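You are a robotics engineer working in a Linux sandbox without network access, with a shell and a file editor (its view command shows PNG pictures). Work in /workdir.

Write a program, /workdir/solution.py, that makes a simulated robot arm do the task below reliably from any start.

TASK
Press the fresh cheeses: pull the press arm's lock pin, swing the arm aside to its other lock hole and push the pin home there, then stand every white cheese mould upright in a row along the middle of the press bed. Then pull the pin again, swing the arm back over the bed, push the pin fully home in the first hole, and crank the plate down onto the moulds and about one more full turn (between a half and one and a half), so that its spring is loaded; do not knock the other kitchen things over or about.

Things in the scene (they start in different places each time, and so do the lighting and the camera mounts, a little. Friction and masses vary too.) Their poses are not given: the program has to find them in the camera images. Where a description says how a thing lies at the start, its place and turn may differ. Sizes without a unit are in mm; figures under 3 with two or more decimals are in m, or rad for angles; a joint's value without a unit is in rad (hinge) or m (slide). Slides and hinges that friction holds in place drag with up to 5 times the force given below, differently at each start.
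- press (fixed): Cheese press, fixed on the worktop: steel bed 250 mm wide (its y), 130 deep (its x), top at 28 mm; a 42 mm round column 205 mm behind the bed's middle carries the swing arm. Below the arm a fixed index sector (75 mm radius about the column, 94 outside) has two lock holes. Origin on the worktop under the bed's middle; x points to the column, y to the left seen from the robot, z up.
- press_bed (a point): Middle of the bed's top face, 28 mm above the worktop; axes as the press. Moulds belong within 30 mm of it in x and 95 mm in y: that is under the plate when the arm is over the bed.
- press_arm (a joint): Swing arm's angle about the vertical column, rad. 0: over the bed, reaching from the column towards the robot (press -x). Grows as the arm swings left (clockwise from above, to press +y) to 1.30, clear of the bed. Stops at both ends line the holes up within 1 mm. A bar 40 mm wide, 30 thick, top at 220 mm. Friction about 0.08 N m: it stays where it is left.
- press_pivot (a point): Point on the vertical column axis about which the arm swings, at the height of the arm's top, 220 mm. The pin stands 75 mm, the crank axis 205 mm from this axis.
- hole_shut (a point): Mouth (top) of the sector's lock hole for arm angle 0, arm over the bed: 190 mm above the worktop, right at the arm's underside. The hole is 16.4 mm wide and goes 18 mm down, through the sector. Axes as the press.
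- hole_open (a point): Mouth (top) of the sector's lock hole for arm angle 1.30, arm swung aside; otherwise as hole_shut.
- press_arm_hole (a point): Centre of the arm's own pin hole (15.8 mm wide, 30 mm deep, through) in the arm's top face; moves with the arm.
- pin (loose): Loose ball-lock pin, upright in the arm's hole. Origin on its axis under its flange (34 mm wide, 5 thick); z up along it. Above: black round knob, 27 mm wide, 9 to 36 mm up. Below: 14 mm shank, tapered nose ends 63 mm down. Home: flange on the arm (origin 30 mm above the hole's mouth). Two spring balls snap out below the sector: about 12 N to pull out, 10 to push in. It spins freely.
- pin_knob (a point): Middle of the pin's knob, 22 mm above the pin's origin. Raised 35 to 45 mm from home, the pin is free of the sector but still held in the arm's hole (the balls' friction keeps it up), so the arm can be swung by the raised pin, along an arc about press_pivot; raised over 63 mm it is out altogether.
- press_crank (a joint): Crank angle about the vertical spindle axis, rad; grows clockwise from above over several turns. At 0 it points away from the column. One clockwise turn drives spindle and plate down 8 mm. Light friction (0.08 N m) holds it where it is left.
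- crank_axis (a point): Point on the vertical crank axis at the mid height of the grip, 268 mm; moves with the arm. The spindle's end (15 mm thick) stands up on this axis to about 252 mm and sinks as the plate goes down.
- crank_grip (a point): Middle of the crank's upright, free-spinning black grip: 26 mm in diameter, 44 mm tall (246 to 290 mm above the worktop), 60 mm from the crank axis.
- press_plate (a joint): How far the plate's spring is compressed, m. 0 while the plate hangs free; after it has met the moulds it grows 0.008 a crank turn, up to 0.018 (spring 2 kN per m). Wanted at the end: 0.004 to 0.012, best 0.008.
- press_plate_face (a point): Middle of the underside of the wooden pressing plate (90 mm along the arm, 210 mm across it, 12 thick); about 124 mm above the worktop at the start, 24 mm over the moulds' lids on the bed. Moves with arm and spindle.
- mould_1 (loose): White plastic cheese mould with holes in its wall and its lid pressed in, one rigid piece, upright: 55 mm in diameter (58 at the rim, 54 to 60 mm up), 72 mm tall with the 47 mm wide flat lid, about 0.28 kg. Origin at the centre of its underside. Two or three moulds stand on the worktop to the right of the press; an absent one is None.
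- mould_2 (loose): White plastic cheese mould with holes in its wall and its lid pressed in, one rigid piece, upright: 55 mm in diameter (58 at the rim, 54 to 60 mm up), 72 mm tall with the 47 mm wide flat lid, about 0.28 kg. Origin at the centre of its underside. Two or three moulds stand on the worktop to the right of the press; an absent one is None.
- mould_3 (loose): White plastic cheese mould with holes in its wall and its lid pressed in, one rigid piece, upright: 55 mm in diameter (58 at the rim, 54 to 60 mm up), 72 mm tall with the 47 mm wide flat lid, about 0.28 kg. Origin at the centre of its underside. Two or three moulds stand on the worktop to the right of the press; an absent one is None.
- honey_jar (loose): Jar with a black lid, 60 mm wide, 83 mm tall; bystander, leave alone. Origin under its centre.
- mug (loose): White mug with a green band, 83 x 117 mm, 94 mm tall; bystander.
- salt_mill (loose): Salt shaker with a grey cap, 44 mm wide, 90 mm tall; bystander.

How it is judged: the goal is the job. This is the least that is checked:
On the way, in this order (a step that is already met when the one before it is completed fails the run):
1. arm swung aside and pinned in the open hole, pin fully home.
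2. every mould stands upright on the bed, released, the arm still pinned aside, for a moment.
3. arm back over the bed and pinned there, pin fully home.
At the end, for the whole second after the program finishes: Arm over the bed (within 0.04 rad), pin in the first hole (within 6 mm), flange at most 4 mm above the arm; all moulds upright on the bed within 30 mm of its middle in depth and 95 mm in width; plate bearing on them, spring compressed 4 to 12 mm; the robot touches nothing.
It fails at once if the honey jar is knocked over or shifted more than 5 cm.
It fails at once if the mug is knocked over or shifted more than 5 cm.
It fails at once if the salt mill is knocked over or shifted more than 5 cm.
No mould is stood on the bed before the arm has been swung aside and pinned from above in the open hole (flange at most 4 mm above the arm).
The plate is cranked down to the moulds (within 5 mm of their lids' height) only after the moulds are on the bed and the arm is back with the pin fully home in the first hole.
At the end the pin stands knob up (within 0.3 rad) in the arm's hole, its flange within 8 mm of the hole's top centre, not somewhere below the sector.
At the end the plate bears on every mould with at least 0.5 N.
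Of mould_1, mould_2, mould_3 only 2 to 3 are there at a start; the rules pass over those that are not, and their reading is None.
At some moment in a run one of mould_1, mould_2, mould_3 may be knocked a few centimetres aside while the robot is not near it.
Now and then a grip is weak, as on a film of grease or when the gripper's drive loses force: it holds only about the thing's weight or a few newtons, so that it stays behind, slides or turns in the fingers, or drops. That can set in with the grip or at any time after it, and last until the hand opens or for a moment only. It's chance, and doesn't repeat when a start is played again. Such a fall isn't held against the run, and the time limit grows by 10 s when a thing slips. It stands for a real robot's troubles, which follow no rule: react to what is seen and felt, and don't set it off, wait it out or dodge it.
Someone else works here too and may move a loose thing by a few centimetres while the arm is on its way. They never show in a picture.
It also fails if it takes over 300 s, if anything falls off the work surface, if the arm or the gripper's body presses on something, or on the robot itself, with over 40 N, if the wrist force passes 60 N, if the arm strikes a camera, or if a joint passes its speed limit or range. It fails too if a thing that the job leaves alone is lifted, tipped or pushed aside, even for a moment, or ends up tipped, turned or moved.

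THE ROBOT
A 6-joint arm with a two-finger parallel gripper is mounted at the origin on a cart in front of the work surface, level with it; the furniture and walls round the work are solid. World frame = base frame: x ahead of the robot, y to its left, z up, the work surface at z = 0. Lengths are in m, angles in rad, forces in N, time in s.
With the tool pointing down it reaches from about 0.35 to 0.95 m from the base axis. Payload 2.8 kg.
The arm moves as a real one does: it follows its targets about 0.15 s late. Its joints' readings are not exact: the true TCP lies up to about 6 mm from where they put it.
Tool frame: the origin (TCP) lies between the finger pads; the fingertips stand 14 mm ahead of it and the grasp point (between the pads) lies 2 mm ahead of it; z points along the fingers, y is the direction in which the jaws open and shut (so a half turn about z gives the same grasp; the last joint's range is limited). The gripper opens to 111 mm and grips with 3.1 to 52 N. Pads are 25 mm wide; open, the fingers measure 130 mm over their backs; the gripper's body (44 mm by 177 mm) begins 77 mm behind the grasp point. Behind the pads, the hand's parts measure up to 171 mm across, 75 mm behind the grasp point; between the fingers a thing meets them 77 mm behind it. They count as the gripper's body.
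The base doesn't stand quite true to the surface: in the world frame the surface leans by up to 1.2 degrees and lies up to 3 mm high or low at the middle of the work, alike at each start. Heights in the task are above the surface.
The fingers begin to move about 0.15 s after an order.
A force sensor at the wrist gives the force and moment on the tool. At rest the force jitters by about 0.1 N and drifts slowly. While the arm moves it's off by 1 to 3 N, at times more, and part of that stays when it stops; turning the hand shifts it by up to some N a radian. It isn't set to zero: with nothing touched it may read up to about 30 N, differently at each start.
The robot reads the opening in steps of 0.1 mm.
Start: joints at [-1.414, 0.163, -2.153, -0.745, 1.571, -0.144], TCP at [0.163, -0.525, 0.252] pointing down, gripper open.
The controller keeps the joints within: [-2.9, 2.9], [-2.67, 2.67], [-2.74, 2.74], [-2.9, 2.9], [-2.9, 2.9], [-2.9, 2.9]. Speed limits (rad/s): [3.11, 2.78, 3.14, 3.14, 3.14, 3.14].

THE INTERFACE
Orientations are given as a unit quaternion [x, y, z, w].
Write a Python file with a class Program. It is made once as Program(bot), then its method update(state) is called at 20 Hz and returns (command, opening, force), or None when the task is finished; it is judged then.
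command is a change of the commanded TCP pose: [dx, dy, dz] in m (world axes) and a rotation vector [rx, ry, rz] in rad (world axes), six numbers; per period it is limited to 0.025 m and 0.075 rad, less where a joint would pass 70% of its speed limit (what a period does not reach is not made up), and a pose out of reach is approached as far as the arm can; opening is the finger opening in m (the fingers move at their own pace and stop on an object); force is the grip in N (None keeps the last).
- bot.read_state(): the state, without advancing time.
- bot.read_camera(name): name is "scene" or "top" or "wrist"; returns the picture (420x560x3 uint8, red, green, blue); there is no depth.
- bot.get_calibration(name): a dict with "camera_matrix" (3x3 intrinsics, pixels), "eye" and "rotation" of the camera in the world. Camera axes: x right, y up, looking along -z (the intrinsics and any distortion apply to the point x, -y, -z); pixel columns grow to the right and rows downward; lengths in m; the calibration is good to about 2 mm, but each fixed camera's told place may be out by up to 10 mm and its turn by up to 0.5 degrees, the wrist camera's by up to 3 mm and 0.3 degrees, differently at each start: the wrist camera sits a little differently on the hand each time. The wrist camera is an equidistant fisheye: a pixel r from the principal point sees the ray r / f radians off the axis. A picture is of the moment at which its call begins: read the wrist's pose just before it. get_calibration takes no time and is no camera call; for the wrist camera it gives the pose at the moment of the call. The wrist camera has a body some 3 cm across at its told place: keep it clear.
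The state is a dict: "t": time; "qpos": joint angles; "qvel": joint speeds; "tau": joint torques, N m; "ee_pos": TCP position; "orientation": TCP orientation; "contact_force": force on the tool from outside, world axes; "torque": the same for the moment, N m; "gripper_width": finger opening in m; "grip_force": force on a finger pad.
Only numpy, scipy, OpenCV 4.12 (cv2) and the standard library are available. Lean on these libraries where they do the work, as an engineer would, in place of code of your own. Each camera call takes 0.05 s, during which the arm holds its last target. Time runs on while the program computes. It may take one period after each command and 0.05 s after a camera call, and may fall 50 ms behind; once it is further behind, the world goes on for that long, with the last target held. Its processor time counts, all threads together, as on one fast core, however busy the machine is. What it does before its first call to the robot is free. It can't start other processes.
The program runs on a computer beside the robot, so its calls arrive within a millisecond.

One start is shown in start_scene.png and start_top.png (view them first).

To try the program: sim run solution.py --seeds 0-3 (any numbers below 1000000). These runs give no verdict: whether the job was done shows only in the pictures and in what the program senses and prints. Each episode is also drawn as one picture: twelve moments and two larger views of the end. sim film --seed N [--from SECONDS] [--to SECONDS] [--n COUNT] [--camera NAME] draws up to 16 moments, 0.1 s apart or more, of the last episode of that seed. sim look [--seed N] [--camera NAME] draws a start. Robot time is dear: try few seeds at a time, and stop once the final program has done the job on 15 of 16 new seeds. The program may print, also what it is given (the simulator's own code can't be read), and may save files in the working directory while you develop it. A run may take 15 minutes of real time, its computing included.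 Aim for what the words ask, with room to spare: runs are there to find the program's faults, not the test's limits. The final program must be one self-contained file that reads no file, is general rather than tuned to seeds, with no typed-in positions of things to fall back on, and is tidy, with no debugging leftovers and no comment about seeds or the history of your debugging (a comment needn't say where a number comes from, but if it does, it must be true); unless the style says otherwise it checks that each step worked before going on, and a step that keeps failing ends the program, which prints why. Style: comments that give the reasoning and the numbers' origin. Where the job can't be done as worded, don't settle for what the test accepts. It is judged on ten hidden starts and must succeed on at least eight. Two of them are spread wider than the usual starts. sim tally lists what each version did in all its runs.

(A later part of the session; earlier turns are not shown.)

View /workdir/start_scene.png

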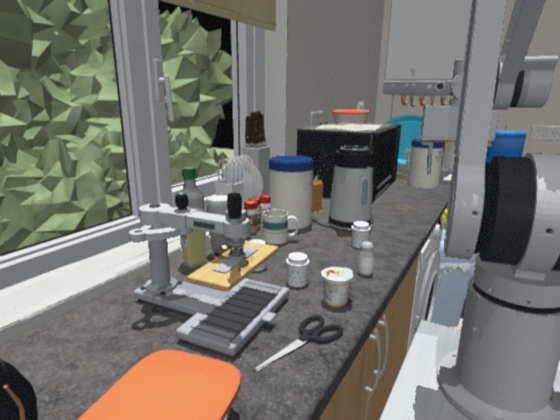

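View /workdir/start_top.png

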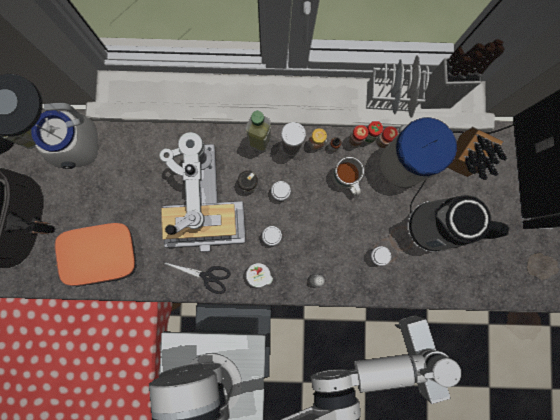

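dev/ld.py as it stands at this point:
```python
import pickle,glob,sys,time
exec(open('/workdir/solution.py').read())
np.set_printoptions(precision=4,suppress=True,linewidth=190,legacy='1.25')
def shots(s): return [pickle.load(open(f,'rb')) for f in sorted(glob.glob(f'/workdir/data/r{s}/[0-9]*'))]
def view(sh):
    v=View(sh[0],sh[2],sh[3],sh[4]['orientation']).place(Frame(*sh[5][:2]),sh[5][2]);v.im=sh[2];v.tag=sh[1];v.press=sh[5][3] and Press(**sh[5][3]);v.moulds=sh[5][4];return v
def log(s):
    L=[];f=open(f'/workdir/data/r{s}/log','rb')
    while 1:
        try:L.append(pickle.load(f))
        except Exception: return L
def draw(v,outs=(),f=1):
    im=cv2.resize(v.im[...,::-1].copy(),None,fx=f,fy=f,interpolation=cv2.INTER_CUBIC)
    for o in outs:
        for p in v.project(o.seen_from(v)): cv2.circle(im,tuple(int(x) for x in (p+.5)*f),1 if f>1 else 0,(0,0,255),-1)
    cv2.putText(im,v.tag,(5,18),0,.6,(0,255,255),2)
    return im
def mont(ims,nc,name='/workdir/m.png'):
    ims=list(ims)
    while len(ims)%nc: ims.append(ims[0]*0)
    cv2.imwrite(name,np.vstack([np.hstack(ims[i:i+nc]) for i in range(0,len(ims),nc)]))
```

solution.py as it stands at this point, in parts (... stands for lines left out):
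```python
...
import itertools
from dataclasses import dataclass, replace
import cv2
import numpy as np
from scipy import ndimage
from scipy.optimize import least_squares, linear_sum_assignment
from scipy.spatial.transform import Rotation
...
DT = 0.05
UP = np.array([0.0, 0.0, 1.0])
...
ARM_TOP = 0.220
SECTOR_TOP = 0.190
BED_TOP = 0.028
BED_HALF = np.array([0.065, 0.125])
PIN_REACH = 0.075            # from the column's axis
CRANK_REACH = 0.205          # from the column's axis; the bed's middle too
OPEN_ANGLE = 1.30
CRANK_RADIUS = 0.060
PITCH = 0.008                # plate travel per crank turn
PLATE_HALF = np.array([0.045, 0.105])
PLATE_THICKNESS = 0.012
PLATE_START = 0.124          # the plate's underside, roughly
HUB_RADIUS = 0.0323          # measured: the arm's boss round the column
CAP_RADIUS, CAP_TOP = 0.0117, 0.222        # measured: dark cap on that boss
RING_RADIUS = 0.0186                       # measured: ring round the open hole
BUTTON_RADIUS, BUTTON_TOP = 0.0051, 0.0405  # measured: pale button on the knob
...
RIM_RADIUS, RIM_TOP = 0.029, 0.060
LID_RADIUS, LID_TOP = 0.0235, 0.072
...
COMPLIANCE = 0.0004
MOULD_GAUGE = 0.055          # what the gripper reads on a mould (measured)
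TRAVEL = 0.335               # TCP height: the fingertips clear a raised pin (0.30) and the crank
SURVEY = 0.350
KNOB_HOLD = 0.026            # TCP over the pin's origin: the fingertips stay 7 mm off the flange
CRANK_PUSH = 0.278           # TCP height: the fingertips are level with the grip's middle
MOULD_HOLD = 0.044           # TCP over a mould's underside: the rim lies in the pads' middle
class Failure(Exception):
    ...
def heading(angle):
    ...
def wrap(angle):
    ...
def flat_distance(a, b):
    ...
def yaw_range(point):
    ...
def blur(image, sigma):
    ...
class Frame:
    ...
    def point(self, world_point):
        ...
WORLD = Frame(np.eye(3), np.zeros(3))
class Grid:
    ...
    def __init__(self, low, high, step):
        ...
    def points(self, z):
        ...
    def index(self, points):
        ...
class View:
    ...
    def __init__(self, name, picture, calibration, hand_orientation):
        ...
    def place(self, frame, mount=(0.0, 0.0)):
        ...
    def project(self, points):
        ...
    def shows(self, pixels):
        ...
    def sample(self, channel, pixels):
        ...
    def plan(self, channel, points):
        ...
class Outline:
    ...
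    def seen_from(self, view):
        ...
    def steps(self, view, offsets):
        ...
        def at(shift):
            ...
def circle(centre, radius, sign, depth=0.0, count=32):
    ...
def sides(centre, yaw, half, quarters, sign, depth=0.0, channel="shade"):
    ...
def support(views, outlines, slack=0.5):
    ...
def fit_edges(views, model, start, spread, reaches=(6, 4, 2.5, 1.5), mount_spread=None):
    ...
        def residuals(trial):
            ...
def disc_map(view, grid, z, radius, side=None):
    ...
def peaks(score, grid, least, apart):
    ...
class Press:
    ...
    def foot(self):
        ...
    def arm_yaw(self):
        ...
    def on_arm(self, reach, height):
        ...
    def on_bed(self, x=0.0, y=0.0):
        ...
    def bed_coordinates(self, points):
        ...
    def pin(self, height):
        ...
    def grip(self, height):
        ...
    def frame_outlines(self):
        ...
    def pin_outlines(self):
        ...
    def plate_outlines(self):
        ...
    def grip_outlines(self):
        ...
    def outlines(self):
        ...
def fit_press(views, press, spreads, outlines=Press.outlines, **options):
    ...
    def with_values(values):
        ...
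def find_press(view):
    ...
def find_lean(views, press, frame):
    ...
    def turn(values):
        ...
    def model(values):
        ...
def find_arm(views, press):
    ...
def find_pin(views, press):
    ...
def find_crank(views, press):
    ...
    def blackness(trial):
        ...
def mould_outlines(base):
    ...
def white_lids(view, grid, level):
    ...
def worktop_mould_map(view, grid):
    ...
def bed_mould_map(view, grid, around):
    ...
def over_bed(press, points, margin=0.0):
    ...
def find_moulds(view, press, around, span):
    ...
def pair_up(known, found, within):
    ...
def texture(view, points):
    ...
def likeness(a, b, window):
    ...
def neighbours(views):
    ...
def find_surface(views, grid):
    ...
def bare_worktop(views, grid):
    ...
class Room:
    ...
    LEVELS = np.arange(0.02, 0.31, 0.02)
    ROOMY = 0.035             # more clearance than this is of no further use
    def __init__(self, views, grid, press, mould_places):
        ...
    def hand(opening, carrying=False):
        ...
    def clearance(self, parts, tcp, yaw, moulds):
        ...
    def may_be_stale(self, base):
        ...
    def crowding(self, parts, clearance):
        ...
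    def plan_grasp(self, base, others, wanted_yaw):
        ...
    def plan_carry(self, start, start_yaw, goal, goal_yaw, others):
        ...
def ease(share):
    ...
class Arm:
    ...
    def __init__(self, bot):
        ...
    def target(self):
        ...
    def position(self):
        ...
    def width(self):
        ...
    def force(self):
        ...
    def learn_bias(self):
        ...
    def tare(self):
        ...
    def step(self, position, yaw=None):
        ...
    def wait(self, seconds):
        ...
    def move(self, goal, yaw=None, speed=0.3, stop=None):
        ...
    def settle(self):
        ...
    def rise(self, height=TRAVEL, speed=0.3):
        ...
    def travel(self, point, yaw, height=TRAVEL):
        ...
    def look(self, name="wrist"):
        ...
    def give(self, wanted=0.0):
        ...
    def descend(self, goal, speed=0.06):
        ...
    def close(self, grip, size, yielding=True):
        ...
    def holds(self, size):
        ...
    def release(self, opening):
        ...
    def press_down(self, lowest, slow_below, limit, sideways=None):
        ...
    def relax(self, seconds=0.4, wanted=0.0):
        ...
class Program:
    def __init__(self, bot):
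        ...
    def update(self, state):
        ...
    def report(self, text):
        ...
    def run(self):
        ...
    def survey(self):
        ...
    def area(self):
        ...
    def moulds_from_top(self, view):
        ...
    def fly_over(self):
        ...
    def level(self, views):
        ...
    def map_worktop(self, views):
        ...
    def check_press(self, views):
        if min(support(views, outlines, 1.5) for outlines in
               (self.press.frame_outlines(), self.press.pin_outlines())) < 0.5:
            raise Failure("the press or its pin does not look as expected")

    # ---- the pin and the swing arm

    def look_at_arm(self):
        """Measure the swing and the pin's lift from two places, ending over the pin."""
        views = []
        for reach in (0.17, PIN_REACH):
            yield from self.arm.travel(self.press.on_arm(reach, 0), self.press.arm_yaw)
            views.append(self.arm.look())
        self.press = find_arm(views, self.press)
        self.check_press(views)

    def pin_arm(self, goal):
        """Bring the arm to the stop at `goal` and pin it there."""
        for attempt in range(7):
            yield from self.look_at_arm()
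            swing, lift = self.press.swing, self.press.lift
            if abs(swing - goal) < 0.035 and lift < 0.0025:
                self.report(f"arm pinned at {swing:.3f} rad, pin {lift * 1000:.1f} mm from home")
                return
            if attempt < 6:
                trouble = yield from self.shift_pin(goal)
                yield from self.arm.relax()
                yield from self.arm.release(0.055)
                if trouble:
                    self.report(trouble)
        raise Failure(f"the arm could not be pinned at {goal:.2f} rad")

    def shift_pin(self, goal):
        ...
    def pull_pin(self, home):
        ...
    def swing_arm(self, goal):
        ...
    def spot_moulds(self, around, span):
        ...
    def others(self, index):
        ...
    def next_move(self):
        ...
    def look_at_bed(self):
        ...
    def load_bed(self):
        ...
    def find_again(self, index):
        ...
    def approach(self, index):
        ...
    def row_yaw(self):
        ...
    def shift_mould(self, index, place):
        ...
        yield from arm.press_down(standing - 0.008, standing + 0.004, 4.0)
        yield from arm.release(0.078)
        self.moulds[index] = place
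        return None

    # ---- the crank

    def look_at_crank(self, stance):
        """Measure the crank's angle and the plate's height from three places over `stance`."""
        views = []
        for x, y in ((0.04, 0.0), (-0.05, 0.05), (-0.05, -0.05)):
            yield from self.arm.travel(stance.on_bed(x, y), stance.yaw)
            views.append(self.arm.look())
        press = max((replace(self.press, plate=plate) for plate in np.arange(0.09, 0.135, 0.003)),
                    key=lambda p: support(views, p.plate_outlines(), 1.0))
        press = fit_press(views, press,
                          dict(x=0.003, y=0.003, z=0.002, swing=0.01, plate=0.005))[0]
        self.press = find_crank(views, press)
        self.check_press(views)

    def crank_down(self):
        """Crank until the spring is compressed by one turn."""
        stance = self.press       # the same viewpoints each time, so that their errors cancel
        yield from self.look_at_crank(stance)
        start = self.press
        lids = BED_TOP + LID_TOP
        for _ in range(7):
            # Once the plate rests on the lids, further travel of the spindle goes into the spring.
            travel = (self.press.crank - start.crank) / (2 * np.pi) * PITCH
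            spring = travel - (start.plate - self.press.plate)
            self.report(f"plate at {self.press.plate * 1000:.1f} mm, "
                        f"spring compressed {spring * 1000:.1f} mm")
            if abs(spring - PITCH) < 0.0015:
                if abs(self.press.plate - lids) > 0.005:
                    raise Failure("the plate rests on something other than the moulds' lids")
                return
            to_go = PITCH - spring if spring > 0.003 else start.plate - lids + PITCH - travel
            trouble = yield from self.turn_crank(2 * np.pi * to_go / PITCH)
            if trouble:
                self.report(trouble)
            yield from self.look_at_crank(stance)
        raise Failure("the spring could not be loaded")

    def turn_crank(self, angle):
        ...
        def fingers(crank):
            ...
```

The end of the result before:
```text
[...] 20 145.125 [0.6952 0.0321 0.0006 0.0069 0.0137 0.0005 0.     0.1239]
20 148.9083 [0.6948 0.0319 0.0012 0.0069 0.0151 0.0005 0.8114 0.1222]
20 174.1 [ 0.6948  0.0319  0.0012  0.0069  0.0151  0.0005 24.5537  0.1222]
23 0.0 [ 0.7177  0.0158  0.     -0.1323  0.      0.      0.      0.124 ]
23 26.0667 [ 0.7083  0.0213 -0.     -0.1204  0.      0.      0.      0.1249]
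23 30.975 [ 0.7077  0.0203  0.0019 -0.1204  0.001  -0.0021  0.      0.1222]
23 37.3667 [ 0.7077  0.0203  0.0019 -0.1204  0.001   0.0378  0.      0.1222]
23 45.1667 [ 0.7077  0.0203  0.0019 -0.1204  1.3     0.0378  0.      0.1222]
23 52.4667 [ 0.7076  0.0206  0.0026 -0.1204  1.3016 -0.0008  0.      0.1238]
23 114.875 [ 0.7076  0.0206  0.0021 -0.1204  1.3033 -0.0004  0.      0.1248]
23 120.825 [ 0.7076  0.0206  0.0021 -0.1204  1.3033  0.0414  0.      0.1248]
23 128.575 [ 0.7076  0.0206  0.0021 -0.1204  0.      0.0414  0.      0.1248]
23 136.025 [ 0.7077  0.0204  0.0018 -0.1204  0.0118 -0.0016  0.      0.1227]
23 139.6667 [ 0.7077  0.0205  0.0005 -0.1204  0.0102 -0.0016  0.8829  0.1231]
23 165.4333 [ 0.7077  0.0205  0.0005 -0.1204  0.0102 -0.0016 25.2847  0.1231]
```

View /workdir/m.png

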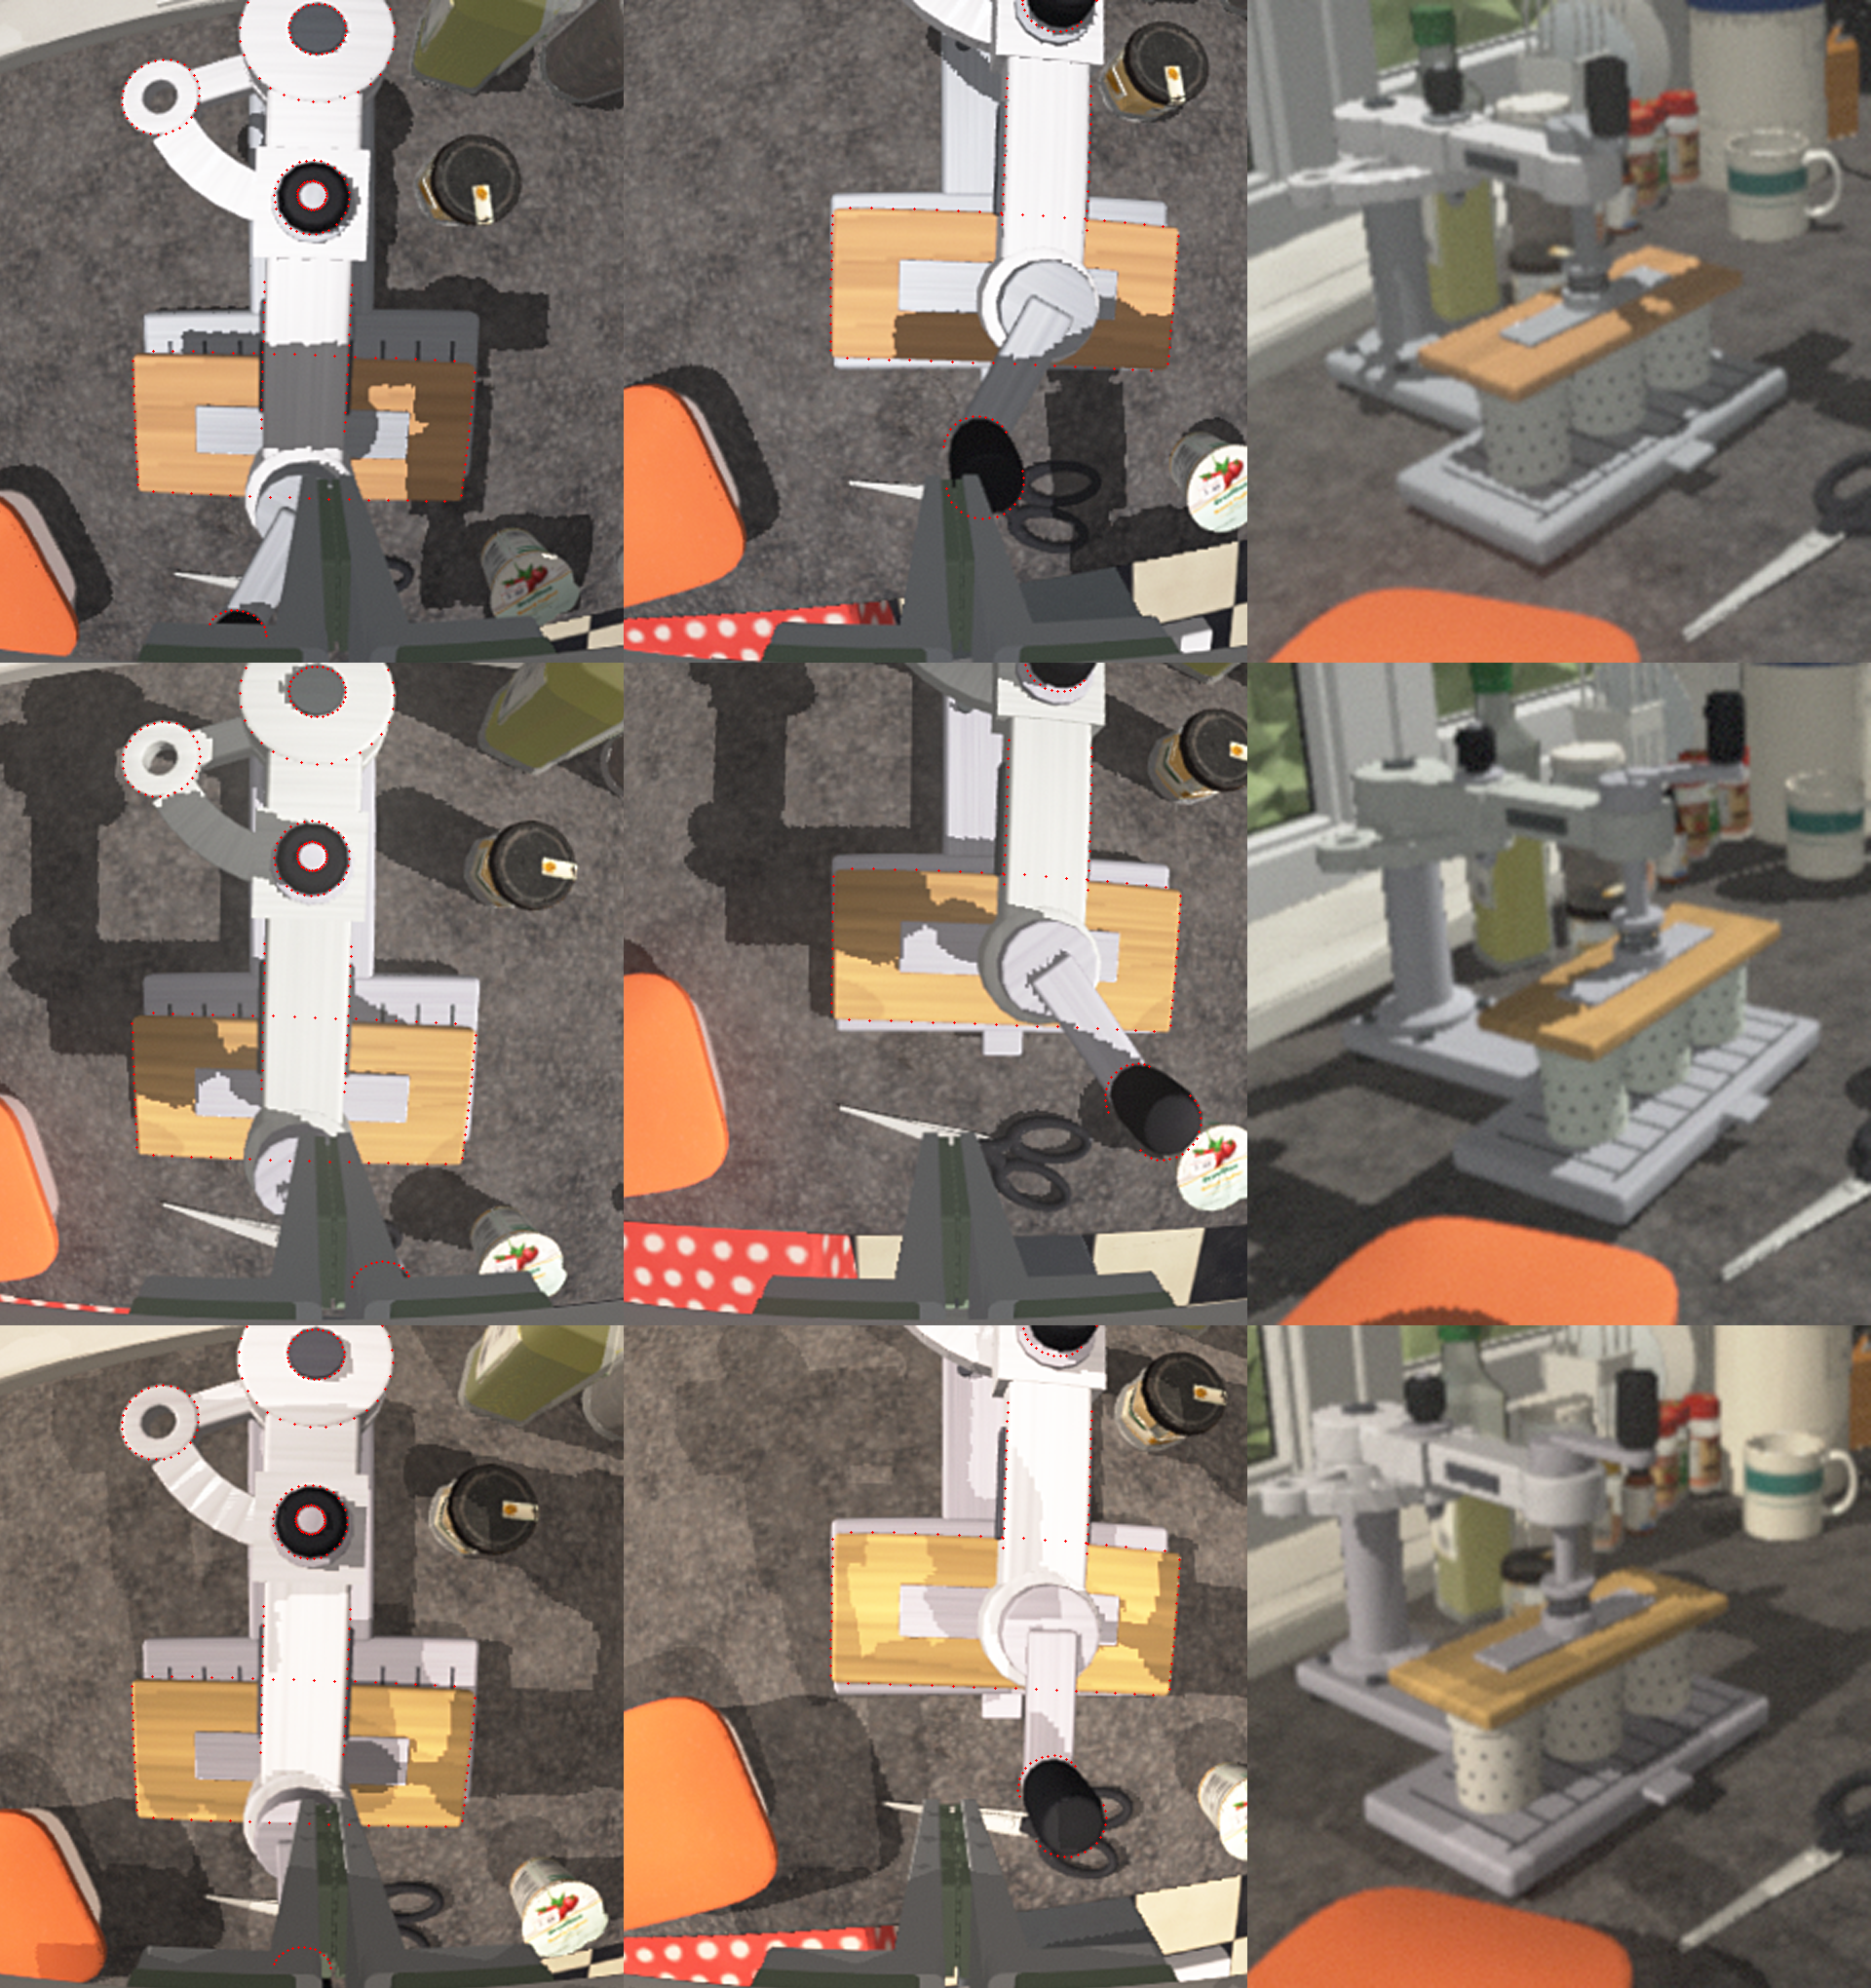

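```bash
cd /workdir; cat > dev/sw.py <<'E'
from ld import *
for s in sys.argv[1:]:
    S=shots(s);L=log(s);V=[view(x) for x in S]
    groups=[[v for v in V if v.tag.startswith('look_at_arm')][:2]]
    C=[v for v in V if v.tag.startswith('look_at_crank')];groups+=[C[i:i+3] for i in range(0,len(C),3)]
    p0=groups[1][0].press
    for k,G in enumerate(groups):
        t=float(G[-1].tag.split()[1]);p=Press(**([l for l in L if l['t']>t+.06]+[L[-1]])[0]['press'])
        pl=fit_edges(G,lambda v:[sides(v[:3],v[3],PLATE_HALF,range(4),1,PLATE_THICKNESS,'wood')],np.r_[p.on_arm(CRANK_REACH,p.plate+.012),p.arm_yaw],[.003,.003,.004,.02])[0]
        bd=fit_edges(G,lambda v:[sides(v[:3],v[3],BED_HALF-.001,range(4),1,0)],np.r_[p.on_bed(),p.yaw],[.003,.003,.004,.02],reaches=(3,2,1.5))[0]
        ba=fit_edges(G,lambda v:[sides(v[:3],v[3],(0.035, 0.018), (1, 3), 1)],np.r_[p.on_arm(.14,ARM_TOP),p.arm_yaw],[.003,.003,.001,.02],reaches=(3,2,1.5))[0]
        q=fit_press(G,replace(p0,plate=p.plate,swing=p.swing),dict(x=.001,y=.001,swing=.02,plate=.005),Press.plate_outlines)[0]
        print(s,t,'crank %.2f'%p.crank,'swing prog %.4f  plate-vs-bed %.4f bar-vs-bed %.4f  bedyaw-yaw %.4f'%(p.swing,bd[3]-pl[3],bd[3]-ba[3],bd[3]-p.yaw),'plate prog %.1f abs %.1f fixz %.1f bed %.1f'%(p.plate*1e3,(pl[2]-.012)*1e3,q.plate*1e3,bd[2]*1e3),'pred %.1f'%(124-p.crank*8/2/np.pi))
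E
python3 dev/sw.py 0 20 23
cat > dev/c.py <<'E'
from ld import *
for s in (0,20,23):
    S=shots(s);V=[view(x) for x in S if x[0]=='scene'];v=V[0];p=v.press
    q=fit_press([v],p,dict(x=.01,y=.01,z=.01),Press.plate_outlines,reaches=(12,8,4,2))[0];print(q.foot-p.foot)
    for w in V: w.eye=w.eye-(q.foot-p.foot)
    def patch(w,b):
        d=(b-w.eye)*[1,1,0];d/=np.linalg.norm(d);side=np.cross(UP,d)
        a,z=np.meshgrid(np.arange(-.032,.0321,.002),np.arange(0,.046,.002));P=b+a[...,None]*side-d*np.sqrt(np.maximum(.0275**2-a**2,0))[...,None]+z[...,None]*UP
        im=w.plan('shade',P)[0];im=np.clip(im-blur(im,2.0),-.04,.04);return im/np.linalg.norm(im)
    for k in range(3):
        b=V[-1].moulds[k];W=[w for w in V if flat_distance(w.moulds[k],b)<.004]
        print(s,k,b,' '.join('%s:%.2f'%(w.tag.split()[1],(patch(w,b)*patch(W[1],b)).sum()) for w in W))
        print('   shifted',[round(float((patch(W[2],b+.015*heading(a))*patch(W[1],b)).sum()),2) for a in np.arange(0,6.28,.78)])
E
python3 dev/c.py
```

```text
0 31.4 crank 0.00 swing prog 0.0013  plate-vs-bed 0.0059 bar-vs-bed 0.0158  bedyaw-yaw 0.0074 plate prog 121.8 abs 123.2 fixz 121.4 bed 28.5 pred 124.0
0 131.6 crank 0.14 swing prog 0.0094  plate-vs-bed 0.0072 bar-vs-bed 0.0056  bedyaw-yaw 0.0005 plate prog 121.9 abs 123.3 fixz 121.4 bed 27.4 pred 123.8
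0 160.0 crank 23.60 swing prog 0.0351  plate-vs-bed 0.0291 bar-vs-bed 0.0271  bedyaw-yaw -0.0020 plate prog 97.4 abs 99.2 fixz 97.3 bed 28.2 pred 94.0
0 171.5 crank 25.59 swing prog 0.0350  plate-vs-bed 0.0287 bar-vs-bed 0.0260  bedyaw-yaw -0.0023 plate prog 97.6 abs 99.4 fixz 97.5 bed 28.1 pred 91.4
20 34.2 crank 0.00 swing prog 0.0008  plate-vs-bed -0.0075 bar-vs-bed -0.0002  bedyaw-yaw -0.0120 plate prog 123.5 abs 124.0 fixz 123.4 bed 30.4 pred 124.0
20 148.9 crank 0.81 swing prog 0.0151  plate-vs-bed 0.0089 bar-vs-bed 0.0076  bedyaw-yaw -0.0067 plate prog 122.2 abs 123.3 fixz 122.7 bed 29.8 pred 123.0
20 178.1 crank 24.47 swing prog 0.0335  plate-vs-bed 0.0306 bar-vs-bed 0.0293  bedyaw-yaw -0.0040 plate prog 100.6 abs 100.0 fixz 99.4 bed 30.1 pred 92.9
23 31.0 crank 0.00 swing prog 0.0010  plate-vs-bed -0.0005 bar-vs-bed 0.0026  bedyaw-yaw -0.0016 plate prog 122.2 abs 124.0 fixz 122.2 bed 29.3 pred 124.0
23 139.7 crank 0.88 swing prog 0.0102  plate-vs-bed 0.0094 bar-vs-bed 0.0121  bedyaw-yaw -0.0020 plate prog 123.1 abs 123.4 fixz 121.6 bed 28.5 pred 122.9
23 169.4 crank 25.08 swing prog 0.0340  plate-vs-bed 0.0316 bar-vs-bed 0.0349  bedyaw-yaw -0.0016 plate prog 100.5 abs 100.0 fixz 98.2 bed 29.1 pred 92.1
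[ 0.0176 -0.0289 -0.0099]
0 0 [0.5117 0.0855 0.0298] 70.2:0.99 76.7:1.00 86.2:0.93 93.0:0.93 98.1:0.94 103.2:0.93 109.4:0.93 126.7:0.58 132.2:0.57 155.8:0.52 161.2:0.52 167.0:0.52 171.8:0.51
   shifted [0.08, 0.15, 0.1, 0.36, -0.04, 0.11, -0.11, 0.22, 0.06]
0 1 [0.5017 0.0137 0.0303] 86.2:0.98 93.0:1.00 98.1:0.87 103.2:0.95 109.4:0.85 126.7:0.52 132.2:0.52 155.8:0.41 161.2:0.42 167.0:0.42 171.8:0.41
   shifted [-0.02, 0.11, 0.0, 0.1, 0.11, 0.08, -0.25, 0.06, -0.04]
0 2 [ 0.4909 -0.0588  0.0303] 103.2:0.43 109.4:1.00 126.7:0.72 132.2:0.76 155.8:0.55 161.2:0.58 167.0:0.55 171.8:0.56
   shifted [0.18, 0.15, -0.07, 0.03, -0.01, -0.04, -0.13, 0.11, 0.15]
[ 0.0006 -0.0071  0.0089]
20 0 [0.4897 0.1012 0.0284] 85.2:0.99 92.2:1.00 97.3:0.62 102.4:0.72 107.7:0.72 115.3:0.45 120.7:0.73 126.8:0.72 143.6:0.51 148.7:0.50 173.6:0.48 178.3:0.48
   shifted [0.18, 0.05, 0.02, -0.24, 0.11, -0.09, -0.21, -0.0, 0.17]
20 1 [0.4905 0.0291 0.0282] 102.4:0.79 107.7:1.00 115.3:0.42 120.7:0.94 126.8:0.94 143.6:0.61 148.7:0.62 173.6:0.20 178.3:0.20
   shifted [0.06, -0.06, -0.24, -0.03, 0.04, 0.0, -0.17, 0.12, 0.04]
20 2 [ 0.4911 -0.0438  0.0281] 120.7:0.99 126.8:1.00 143.6:0.64 148.7:0.65 173.6:0.35 178.3:0.35
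   shifted [0.03, 0.05, -0.37, 0.05, 0.07, -0.01, -0.27, 0.27, 0.0]
[ 0.0166 -0.0228 -0.0131]
23 0 [0.5116 0.1171 0.0296] 68.2:0.89 75.0:1.00 80.1:0.89 85.1:0.82 92.1:0.82 98.2:0.82 106.1:0.83 111.7:0.83 117.8:0.79 134.5:0.73 139.6:0.81 164.9:0.83 169.6:0.80
   shifted [0.03, 0.16, -0.05, 0.12, 0.11, 0.12, -0.07, 0.21, 0.03]
23 1 [0.5032 0.0447 0.0302] 85.1:0.86 92.1:1.00 98.2:0.63 106.1:0.81 111.7:0.81 117.8:0.72 134.5:0.59 139.6:0.57 164.9:0.59 169.6:0.52
   shifted [0.22, 0.15, 0.09, -0.13, 0.04, 0.06, -0.1, 0.05, 0.21]
23 2 [ 0.4946 -0.0267  0.0293] 111.7:0.98 117.8:1.00 134.5:0.72 139.6:0.71 164.9:0.51 169.6:0.53
   shifted [0.11, 0.02, -0.21, -0.02, 0.22, 0.0, -0.12, -0.08, 0.09]
```

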